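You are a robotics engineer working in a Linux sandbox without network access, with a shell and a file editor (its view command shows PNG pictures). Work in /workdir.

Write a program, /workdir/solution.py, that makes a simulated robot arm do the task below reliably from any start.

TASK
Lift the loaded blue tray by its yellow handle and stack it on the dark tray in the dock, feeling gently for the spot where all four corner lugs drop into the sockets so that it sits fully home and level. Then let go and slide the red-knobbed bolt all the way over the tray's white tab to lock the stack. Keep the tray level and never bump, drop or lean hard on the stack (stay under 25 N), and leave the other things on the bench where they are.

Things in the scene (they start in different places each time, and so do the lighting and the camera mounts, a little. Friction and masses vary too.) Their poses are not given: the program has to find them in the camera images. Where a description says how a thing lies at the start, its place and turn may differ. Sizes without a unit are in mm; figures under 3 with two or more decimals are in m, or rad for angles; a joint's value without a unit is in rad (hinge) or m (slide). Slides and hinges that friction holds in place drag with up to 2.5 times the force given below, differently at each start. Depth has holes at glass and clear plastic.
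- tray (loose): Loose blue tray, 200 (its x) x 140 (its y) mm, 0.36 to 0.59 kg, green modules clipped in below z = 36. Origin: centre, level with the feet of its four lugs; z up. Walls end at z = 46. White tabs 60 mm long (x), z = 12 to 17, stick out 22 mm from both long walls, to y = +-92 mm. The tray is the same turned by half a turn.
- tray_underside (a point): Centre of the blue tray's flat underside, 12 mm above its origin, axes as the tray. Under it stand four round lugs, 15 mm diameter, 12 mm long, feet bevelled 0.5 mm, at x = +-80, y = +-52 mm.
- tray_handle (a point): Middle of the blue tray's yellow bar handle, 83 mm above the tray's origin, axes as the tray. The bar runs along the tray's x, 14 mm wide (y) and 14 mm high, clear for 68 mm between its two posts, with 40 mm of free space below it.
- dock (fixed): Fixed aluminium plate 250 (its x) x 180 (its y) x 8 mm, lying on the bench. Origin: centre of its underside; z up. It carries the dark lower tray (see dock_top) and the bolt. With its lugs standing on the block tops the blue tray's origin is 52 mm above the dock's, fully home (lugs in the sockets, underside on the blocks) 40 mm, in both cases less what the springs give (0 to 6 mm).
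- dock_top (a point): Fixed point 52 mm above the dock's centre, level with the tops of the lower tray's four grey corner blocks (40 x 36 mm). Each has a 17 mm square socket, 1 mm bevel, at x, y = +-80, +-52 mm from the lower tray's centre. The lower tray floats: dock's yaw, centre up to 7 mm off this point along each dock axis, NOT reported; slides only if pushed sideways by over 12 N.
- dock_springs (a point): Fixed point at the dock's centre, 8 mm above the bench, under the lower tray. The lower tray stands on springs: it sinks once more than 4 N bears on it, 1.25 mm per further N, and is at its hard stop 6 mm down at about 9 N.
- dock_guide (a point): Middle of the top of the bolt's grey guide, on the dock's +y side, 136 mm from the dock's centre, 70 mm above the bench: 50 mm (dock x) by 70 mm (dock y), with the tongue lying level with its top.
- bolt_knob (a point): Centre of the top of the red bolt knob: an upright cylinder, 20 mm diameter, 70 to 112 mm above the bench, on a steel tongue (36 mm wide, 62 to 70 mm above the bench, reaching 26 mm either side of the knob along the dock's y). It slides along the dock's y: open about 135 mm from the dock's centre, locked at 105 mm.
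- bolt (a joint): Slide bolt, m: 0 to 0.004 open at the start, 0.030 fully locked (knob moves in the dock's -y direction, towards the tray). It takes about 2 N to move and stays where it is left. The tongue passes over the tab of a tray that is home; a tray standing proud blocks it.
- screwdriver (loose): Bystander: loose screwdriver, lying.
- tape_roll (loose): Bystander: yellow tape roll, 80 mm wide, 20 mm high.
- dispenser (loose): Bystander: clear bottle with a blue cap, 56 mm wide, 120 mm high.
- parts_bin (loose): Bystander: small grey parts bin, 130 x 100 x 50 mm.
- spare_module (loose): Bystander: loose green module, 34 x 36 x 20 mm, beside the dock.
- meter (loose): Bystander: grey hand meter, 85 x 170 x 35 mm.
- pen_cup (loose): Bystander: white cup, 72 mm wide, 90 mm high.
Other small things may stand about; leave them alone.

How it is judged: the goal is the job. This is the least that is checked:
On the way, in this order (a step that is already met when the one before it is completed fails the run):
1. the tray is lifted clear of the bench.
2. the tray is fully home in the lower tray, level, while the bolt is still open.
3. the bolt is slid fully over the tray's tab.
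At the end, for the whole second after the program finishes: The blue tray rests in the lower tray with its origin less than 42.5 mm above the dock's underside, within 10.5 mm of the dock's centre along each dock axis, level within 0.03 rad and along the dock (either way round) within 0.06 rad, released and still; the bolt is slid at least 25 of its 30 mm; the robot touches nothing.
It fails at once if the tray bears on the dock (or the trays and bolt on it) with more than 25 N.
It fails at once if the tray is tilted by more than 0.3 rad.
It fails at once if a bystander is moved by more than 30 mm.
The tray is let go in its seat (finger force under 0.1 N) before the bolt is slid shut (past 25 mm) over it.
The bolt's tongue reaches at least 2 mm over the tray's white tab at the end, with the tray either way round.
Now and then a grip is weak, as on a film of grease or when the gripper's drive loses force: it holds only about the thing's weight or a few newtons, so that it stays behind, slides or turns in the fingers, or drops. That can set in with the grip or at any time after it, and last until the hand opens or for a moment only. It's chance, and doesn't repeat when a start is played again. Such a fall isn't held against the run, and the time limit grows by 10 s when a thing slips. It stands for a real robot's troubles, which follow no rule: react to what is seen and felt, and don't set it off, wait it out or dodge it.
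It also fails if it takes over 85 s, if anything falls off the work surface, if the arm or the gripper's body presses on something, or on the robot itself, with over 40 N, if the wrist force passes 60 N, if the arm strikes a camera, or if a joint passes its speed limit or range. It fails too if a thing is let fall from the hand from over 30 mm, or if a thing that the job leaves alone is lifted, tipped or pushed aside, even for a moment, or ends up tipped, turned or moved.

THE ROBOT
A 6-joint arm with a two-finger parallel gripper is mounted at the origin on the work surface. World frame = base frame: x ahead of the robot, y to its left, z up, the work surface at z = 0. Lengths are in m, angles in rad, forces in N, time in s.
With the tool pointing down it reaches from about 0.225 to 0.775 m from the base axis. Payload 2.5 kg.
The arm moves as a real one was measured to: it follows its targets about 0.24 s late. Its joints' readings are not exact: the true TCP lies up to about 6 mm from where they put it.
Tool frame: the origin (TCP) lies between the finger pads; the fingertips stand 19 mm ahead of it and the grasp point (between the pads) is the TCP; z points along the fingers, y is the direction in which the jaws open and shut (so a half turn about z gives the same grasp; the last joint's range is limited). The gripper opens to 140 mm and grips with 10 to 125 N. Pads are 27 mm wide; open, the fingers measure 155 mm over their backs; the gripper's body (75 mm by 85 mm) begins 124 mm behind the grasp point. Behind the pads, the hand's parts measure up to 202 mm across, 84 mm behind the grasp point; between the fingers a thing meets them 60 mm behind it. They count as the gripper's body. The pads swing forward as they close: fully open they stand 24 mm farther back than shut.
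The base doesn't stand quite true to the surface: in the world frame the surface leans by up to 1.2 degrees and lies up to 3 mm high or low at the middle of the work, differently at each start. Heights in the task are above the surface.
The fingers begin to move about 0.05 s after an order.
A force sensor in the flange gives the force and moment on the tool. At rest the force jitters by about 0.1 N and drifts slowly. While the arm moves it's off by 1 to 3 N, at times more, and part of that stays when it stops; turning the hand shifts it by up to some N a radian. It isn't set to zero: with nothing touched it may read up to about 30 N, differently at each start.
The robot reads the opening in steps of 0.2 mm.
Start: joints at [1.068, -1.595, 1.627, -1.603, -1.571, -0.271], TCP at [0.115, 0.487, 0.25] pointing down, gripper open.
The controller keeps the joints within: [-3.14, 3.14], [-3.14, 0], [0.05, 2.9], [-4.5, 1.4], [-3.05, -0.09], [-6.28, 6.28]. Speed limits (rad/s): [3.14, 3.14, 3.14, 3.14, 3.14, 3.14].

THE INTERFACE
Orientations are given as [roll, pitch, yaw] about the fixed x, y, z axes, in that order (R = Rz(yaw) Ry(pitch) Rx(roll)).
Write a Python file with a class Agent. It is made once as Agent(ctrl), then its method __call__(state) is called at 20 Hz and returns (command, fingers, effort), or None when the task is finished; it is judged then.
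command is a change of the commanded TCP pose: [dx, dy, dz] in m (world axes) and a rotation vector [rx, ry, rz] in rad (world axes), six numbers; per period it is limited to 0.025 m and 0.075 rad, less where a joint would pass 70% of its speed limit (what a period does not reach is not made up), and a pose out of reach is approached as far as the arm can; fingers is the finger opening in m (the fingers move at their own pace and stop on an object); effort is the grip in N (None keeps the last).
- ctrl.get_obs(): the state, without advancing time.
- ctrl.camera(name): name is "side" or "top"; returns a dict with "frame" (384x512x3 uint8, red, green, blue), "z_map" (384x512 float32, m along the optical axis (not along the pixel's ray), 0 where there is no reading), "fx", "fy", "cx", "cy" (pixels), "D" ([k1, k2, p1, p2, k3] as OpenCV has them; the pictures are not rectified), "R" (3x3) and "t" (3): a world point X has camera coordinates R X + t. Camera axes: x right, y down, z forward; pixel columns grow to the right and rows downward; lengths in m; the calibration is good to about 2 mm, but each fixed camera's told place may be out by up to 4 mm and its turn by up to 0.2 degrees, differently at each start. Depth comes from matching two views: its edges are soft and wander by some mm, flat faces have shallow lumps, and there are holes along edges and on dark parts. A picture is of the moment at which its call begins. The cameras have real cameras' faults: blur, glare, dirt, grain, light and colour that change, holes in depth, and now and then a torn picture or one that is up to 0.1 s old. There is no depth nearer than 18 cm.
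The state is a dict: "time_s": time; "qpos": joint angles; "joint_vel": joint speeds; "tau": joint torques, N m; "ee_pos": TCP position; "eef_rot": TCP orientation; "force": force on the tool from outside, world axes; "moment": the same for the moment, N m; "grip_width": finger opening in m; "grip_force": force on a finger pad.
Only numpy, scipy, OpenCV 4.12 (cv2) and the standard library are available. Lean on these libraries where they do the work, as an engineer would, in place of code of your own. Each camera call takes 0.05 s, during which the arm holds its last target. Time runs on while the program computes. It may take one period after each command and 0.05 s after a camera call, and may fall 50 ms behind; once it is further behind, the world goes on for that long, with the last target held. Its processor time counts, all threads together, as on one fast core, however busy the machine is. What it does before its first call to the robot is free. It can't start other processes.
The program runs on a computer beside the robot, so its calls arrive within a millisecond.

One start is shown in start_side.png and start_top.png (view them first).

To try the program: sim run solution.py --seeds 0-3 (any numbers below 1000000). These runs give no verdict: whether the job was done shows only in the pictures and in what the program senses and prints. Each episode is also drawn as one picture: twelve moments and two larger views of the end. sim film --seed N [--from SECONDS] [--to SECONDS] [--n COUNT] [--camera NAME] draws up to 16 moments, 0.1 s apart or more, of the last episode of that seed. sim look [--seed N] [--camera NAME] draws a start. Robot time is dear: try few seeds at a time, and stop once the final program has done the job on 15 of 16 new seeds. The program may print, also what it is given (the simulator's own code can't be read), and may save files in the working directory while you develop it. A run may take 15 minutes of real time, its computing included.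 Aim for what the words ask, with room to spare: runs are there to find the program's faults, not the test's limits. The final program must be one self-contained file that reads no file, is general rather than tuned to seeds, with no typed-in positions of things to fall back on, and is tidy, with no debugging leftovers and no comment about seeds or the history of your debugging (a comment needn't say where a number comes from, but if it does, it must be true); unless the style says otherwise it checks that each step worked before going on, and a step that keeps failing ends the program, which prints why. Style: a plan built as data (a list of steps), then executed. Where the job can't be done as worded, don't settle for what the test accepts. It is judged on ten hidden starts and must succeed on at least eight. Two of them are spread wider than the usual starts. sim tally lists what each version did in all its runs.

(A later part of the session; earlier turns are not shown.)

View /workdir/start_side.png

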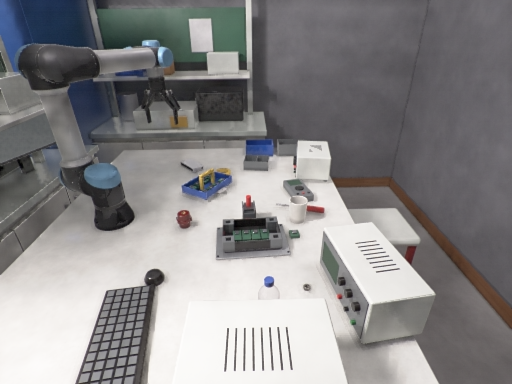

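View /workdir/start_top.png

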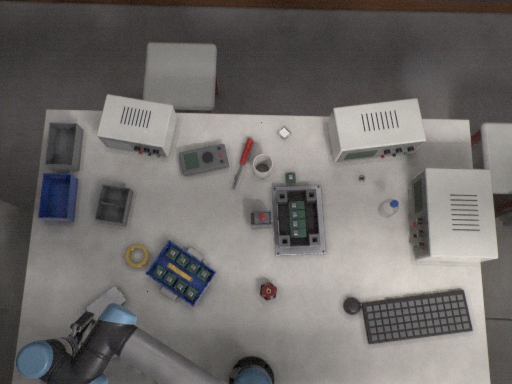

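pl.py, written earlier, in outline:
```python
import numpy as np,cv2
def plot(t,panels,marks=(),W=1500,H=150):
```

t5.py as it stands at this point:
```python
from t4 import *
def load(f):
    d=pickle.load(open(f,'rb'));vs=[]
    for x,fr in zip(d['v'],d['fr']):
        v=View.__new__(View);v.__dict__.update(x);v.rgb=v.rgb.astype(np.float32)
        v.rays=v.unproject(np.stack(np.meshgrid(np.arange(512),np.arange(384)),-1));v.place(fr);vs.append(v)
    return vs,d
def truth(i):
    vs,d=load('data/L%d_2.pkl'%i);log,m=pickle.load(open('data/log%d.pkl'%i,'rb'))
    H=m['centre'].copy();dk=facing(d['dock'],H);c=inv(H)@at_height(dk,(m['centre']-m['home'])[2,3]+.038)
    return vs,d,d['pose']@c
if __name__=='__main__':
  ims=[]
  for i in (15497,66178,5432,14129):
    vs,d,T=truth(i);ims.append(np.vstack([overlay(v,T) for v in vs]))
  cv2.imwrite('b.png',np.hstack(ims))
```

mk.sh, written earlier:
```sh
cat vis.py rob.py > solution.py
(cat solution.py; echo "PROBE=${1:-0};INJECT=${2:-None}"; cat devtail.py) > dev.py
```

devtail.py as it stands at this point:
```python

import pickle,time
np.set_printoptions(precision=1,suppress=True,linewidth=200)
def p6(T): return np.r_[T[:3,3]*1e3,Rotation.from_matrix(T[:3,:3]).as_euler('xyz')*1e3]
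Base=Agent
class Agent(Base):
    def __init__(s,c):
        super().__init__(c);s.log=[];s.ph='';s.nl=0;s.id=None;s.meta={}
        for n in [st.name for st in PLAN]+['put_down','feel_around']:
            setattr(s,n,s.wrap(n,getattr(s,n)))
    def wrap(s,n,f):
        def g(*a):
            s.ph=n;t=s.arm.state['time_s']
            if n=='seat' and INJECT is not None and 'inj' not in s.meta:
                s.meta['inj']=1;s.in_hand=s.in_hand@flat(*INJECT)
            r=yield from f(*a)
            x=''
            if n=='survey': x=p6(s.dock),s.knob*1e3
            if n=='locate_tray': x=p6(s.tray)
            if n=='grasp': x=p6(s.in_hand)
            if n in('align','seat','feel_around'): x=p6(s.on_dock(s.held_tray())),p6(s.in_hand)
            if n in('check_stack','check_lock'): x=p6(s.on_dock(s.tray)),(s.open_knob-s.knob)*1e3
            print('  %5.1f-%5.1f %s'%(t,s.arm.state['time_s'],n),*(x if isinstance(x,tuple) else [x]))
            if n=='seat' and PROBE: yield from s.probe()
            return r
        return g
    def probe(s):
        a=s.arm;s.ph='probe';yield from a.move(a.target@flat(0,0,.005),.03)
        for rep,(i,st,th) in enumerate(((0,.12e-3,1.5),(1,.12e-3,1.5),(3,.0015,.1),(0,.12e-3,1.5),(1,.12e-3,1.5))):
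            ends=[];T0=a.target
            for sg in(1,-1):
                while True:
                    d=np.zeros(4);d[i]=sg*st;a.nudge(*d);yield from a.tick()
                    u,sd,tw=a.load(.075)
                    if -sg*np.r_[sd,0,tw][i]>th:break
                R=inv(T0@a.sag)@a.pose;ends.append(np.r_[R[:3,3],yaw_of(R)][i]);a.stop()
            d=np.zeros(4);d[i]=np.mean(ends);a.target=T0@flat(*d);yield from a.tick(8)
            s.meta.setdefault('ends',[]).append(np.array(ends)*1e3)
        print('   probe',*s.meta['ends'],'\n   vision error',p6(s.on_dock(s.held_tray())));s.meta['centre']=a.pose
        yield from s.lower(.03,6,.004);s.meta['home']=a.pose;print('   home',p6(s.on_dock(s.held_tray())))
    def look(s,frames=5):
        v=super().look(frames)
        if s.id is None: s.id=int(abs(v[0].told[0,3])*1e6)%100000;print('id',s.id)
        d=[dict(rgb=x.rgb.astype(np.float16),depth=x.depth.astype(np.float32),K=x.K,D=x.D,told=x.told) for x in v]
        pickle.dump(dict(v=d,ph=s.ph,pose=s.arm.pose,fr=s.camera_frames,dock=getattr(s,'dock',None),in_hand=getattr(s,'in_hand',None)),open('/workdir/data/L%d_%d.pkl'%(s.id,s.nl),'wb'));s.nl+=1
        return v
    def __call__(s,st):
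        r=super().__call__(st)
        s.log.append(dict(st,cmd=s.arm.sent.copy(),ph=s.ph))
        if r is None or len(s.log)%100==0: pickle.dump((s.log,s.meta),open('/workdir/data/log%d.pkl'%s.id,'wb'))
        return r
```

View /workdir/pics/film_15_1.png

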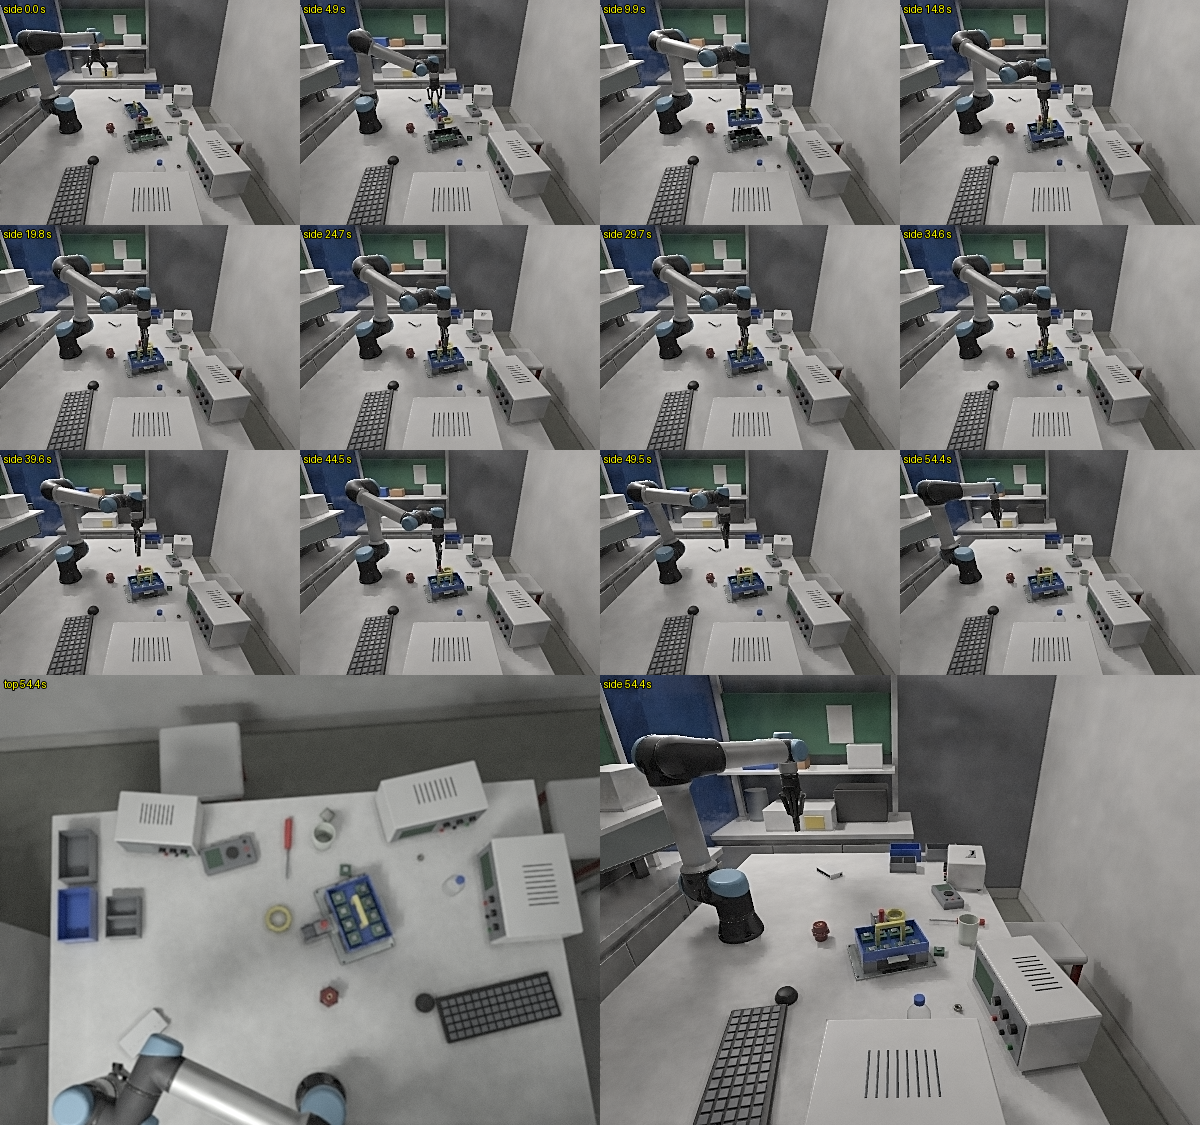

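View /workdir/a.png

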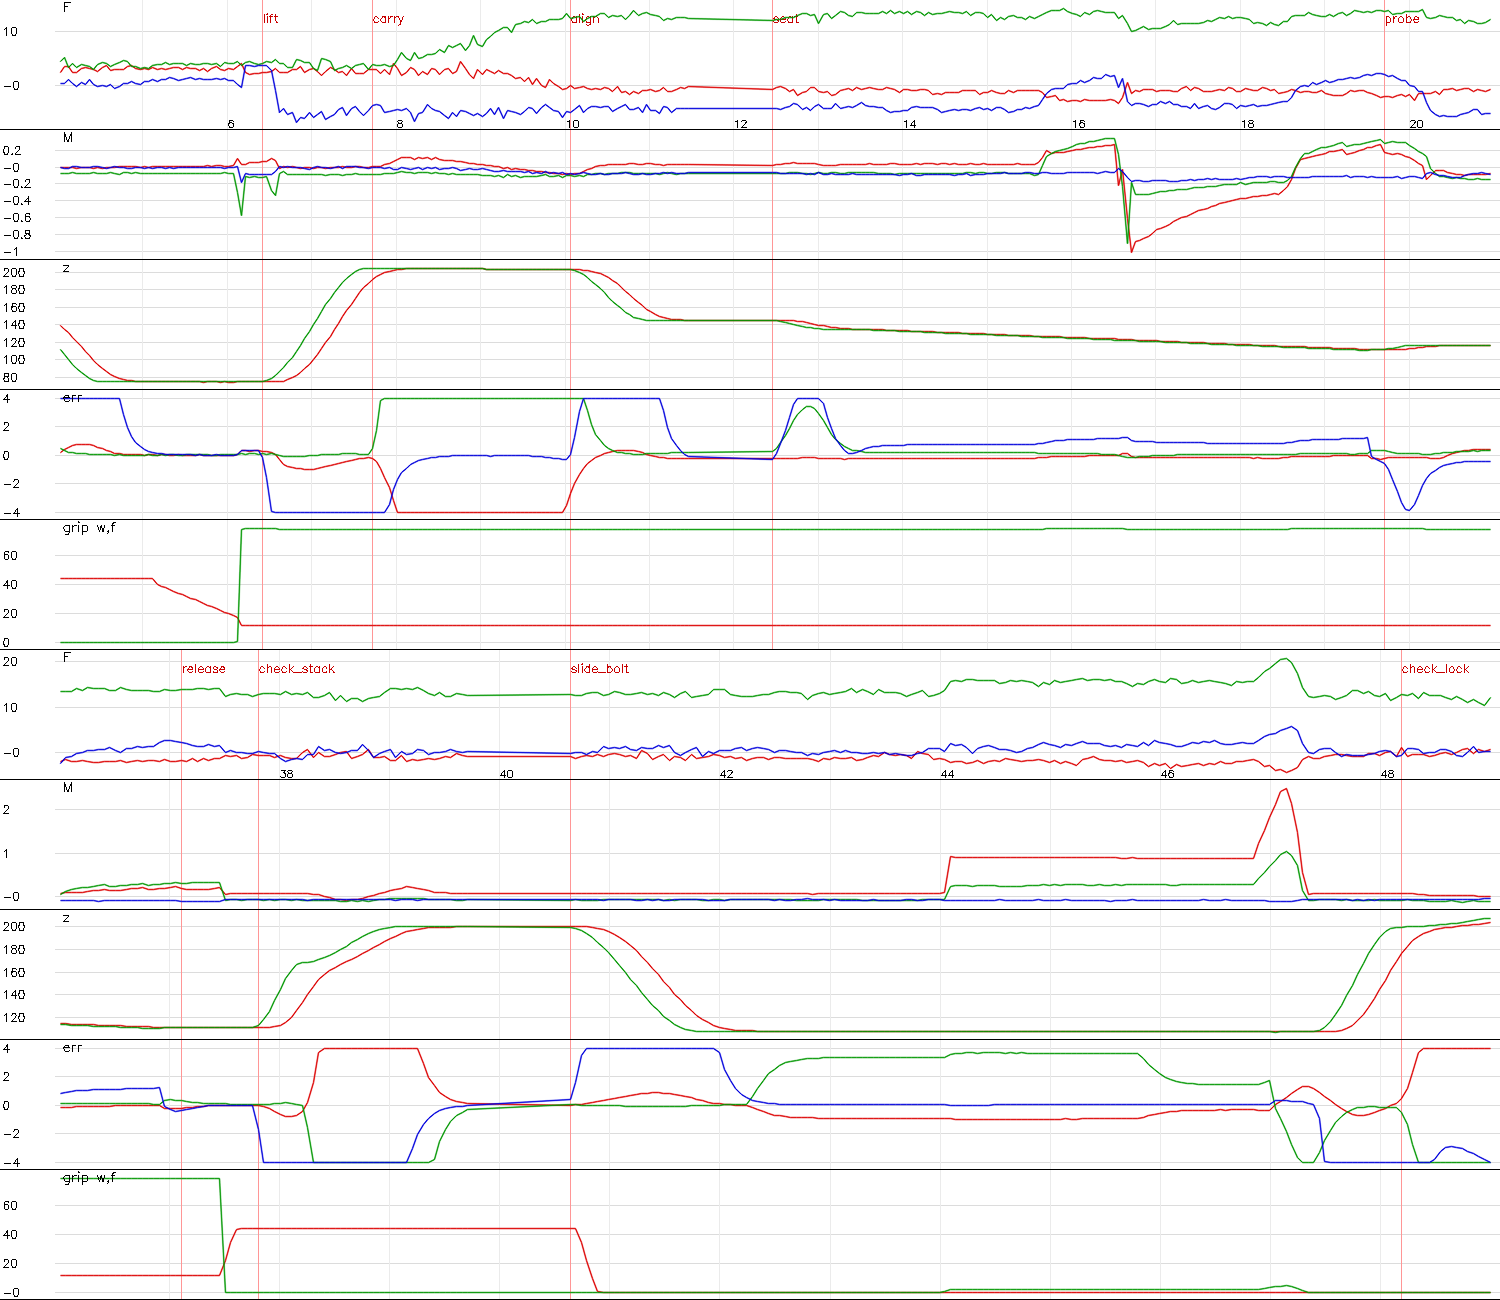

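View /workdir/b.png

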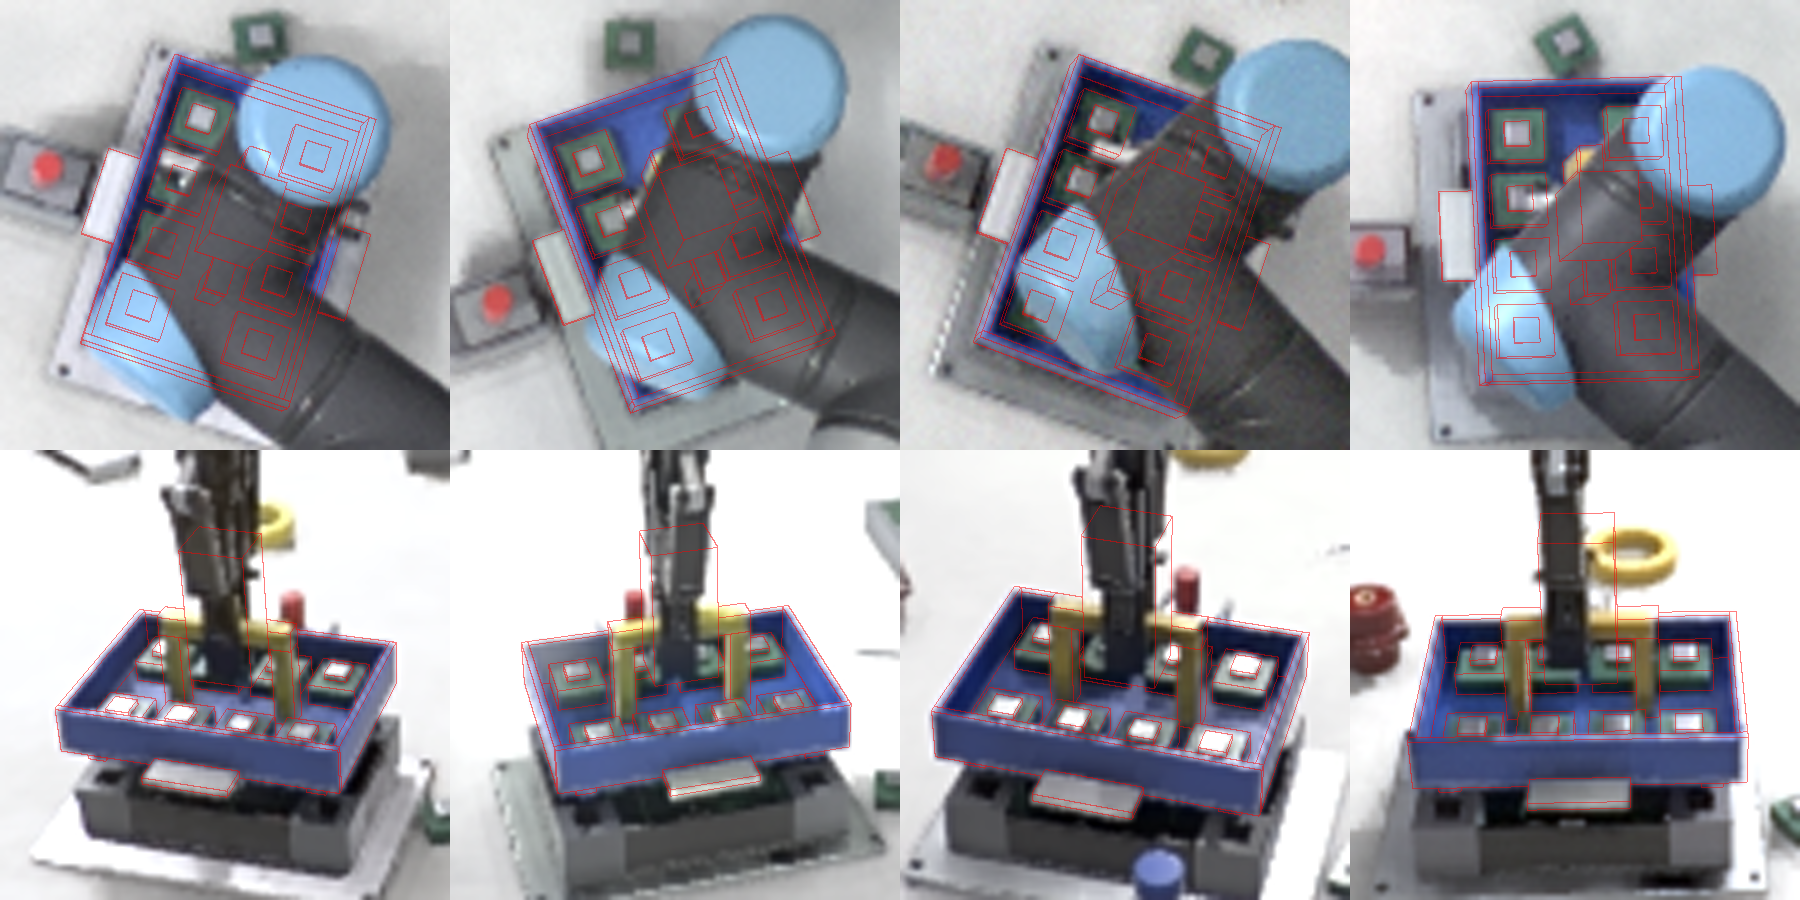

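```bash
cd /workdir; sed -i 's/s.in_hand=s.in_hand@flat(\*INJECT)/sg=-np.sign(s.held_tray()[:3,0]@s.dock[:3,0]);s.in_hand=s.in_hand@flat(sg*INJECT[0],sg*INJECT[1],0,INJECT[2])/' devtail.py
sh mk.sh 0 "(.001,.005,0)"; sim run dev.py --seeds 0;sh mk.sh 0 "(.004,-.003,0)"; sim run dev.py --seeds 4; sh mk.sh 0 "(.002,-.002,.028)"; sim run dev.py --seeds 5
```

```text
seed 0: ran (61.71 s, 1.66 s of it while the program computed)
  peaks (forces smoothed over 0.04 s; joint_speed as a share of its limit): {'wrist_N': 7.74, 'joint_speed': 0.65}
  printed:
    id 15497
        0.0-  0.7 survey [ 438.2 -137.8   52.     0.     0.  -289.8] [ -0.5 125.7  56. ]
        0.7-  1.4 locate_tray [ 559.7  208.4    1.1    0.     0.  2585.4]
        1.4-  7.2 grasp [  0.   0. -75.   0.   0.   0.]
        7.2-  8.4 lift 
        8.4- 10.3 carry 
       10.3- 12.6 align [ -3.2  -1.5  19.6   0.9   1.6 -13. ] [  2.8   1.6 -74.7  -0.5  -0.4 -13. ]
       15.3- 17.5 feel_around [-1.5  0.3  3.9 -0.2 -2.2  0.3] [  3.8   6.6 -74.7  -0.5  -0.4 -13. ]
       18.1- 35.5 feel_around [-3.2 -4.8  3.  -0.8 -3.9  1.1] [  3.8   6.6 -74.7  -0.5  -0.4 -13. ]
    37.5 s, seat: the lugs found no sockets
       37.5- 39.2 align [ 0.6  4.9 18.8 -0.1  2.8  0.3] [  3.3   1.9 -75.5  -0.4  -3.3 -13.1]
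       39.2- 46.2 seat [  0.3  -0.  -13.6  -0.2  -1.    0.1] [  3.3   1.9 -75.5  -0.4  -3.3 -13.1]
       46.2- 46.9 release 
       46.9- 49.6 check_stack [ -0.1  -0.3 -12.7  -2.6  -2.2  -4. ] [0. 0. 0.]
       49.6- 56.5 slide_bolt 
       56.5- 60.0 check_lock [  0.5  -0.  -12.8  -3.4  -2.3  -4.1] [ 0.  26.8  0. ]
    the tray is stacked and locked
seed 0 drawn, picture: /workdir/pics/film_16_0.png
1 run
seed 4: ran (39.05 s, 1.7 s of it while the program computed)
  peaks (forces smoothed over 0.04 s; joint_speed as a share of its limit): {'wrist_N': 7.18, 'joint_speed': 0.31}
  printed:
    id 34898
        0.0-  0.7 survey [ 539.7 -140.9   52.     0.     0.  -252.6] [ -5.1 130.7  56. ]
        0.7-  1.4 locate_tray [  452.5   182.9     1.3     0.      0.  -2416.3]
        1.4-  6.7 grasp [  0.   0. -75.   0.   0.   0.]
        6.7-  8.0 lift 
        8.0-  9.7 carry 
        9.7- 12.0 align [-3.1 -2.1 18.3 -0.9  9.9 -8.9] [ -2.7  -2.2 -76.   -1.2   8.7  -8.9]
       15.9- 20.3 feel_around [-3.   0.9 -0.8 -0.2 -1.3  0.3] [ -6.7   0.8 -76.   -1.2   8.7  -8.9]
       12.0- 23.6 seat [ -2.5   0.9 -12.6  -0.4  -2.5   0.7] [ -6.7   0.8 -76.   -1.2   8.7  -8.9]
       23.6- 24.3 release 
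       24.3- 26.9 check_stack [  1.1  -1.2 -12.6  -3.3  -1.1  -5.9] [0. 0. 0.]
       26.9- 33.7 slide_bolt 
       33.7- 37.2 check_lock [  1.4  -1.8 -12.3  -7.   -0.3  -4.4] [-0.3 26.4  0. ]
    the tray is stacked and locked
seed 4 drawn, picture: /workdir/pics/film_17_4.png
1 run
seed 5: ran (74.54 s, 2.14 s of it while the program computed)
  peaks (forces smoothed over 0.04 s; joint_speed as a share of its limit): {'wrist_N': 7.19, 'joint_speed': 0.62}
  printed:
    id 21083
        0.0-  0.7 survey [ 547.3 -159.3   52.     0.     0.  -130.2] [  6.4 124.6  56. ]
        0.7-  1.5 locate_tray [ 362.1  227.3    1.6    0.     0.  1451. ]
        1.5-  6.3 grasp [ -0.   0. -75.   0.   0.  -0.]
        6.3-  7.7 lift 
        7.7- 10.2 carry 
       10.2- 12.7 align [-6.9 -1.6 17.3 -0.2  7.7 -9. ] [  6.6   1.7 -77.    0.6  -6.7  -9. ]
       16.8- 25.6 feel_around [ 3.4 -0.8  4.1 -1.2 -1.1  0.3] [  8.6  -0.3 -77.    0.5  -6.8  19. ]
       27.5- 41.8 feel_around [ 2.6  2.7  5.3 -4.5 -4.1  3.8] [  8.6  -0.3 -77.    0.5  -6.8  19. ]
    49.4 s, seat: the lugs found no sockets
       49.4- 51.3 align [  0.9  -1.8  20.    0.1   5.3 -27.9] [  7.3   2.1 -76.9   1.4 -11.8  -9.1]
       51.3- 58.8 seat [  0.7  -0.4 -15.2  -0.6  -1.4   2.9] [  7.3   2.1 -76.9   1.4 -11.8  -9.1]
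       58.8- 59.5 release 
       59.5- 62.1 check_stack [  0.4  -0.5 -11.4 -11.8   0.1   2.6] [0. 0. 0.]
       62.1- 69.1 slide_bolt 
       69.1- 73.0 check_lock [  0.8  -0.5 -11.9 -17.7  -0.9  -2.7] [ 0.1 27.1  0. ]
    the tray is stacked and locked
seed 5 drawn, picture: /workdir/pics/film_18_5.png
1 run
```

```bash
cd /workdir; cat > t6.py <<'E'
from pl import *
from t5 import *
import sys
def sp(i,t0,t1):
    log,m=pickle.load(open('data/log%d.pkl'%i,'rb'));d=pickle.load(open('data/L%d_2.pkl'%i,'rb'))
    ts=[l['time_s'] for l in log if l['ph']=='seat'][0]
    r=[l for l in log if ts+.9<l['time_s']<ts+1.4];f0=np.mean([l['force'] for l in r],0);m0=np.mean([l['moment'] for l in r],0)
    D=d['fr'][0]@d['dock'];R=D[:3,:3]
    log=[l for l in log if t0<l['time_s']<t1];g=lambda k:np.array([l[k] for l in log]);t=g('time_s');ph=g('ph')
    P=(g('ee_pos')-D[:3,3])@R*1e3;M=(g('moment')-m0)@R;y=g('eef_rot')[:,2];y=np.unwrap(y)
    return plot(t,[('F',(g('force')-f0)@R),('side from M, twist*10',np.c_[-M[:,1]/.315,M[:,0]/.315,M[:,2]*10]),('xy,yaw/10',np.c_[P[:,:2],(y-y[0])*100]),('z',P[:,2]-75)],[(t[i],ph[i]) for i in range(1,len(t)) if ph[i]!=ph[i-1]],H=170)
a=sys.argv[1:]
cv2.imwrite('a.png',np.vstack([sp(int(a[i]),float(a[i+1]),float(a[i+2])) for i in range(0,len(a),3)]))
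E
python3 t6.py 15497 13 38 21083 13.5 50
```

View /workdir/a.png

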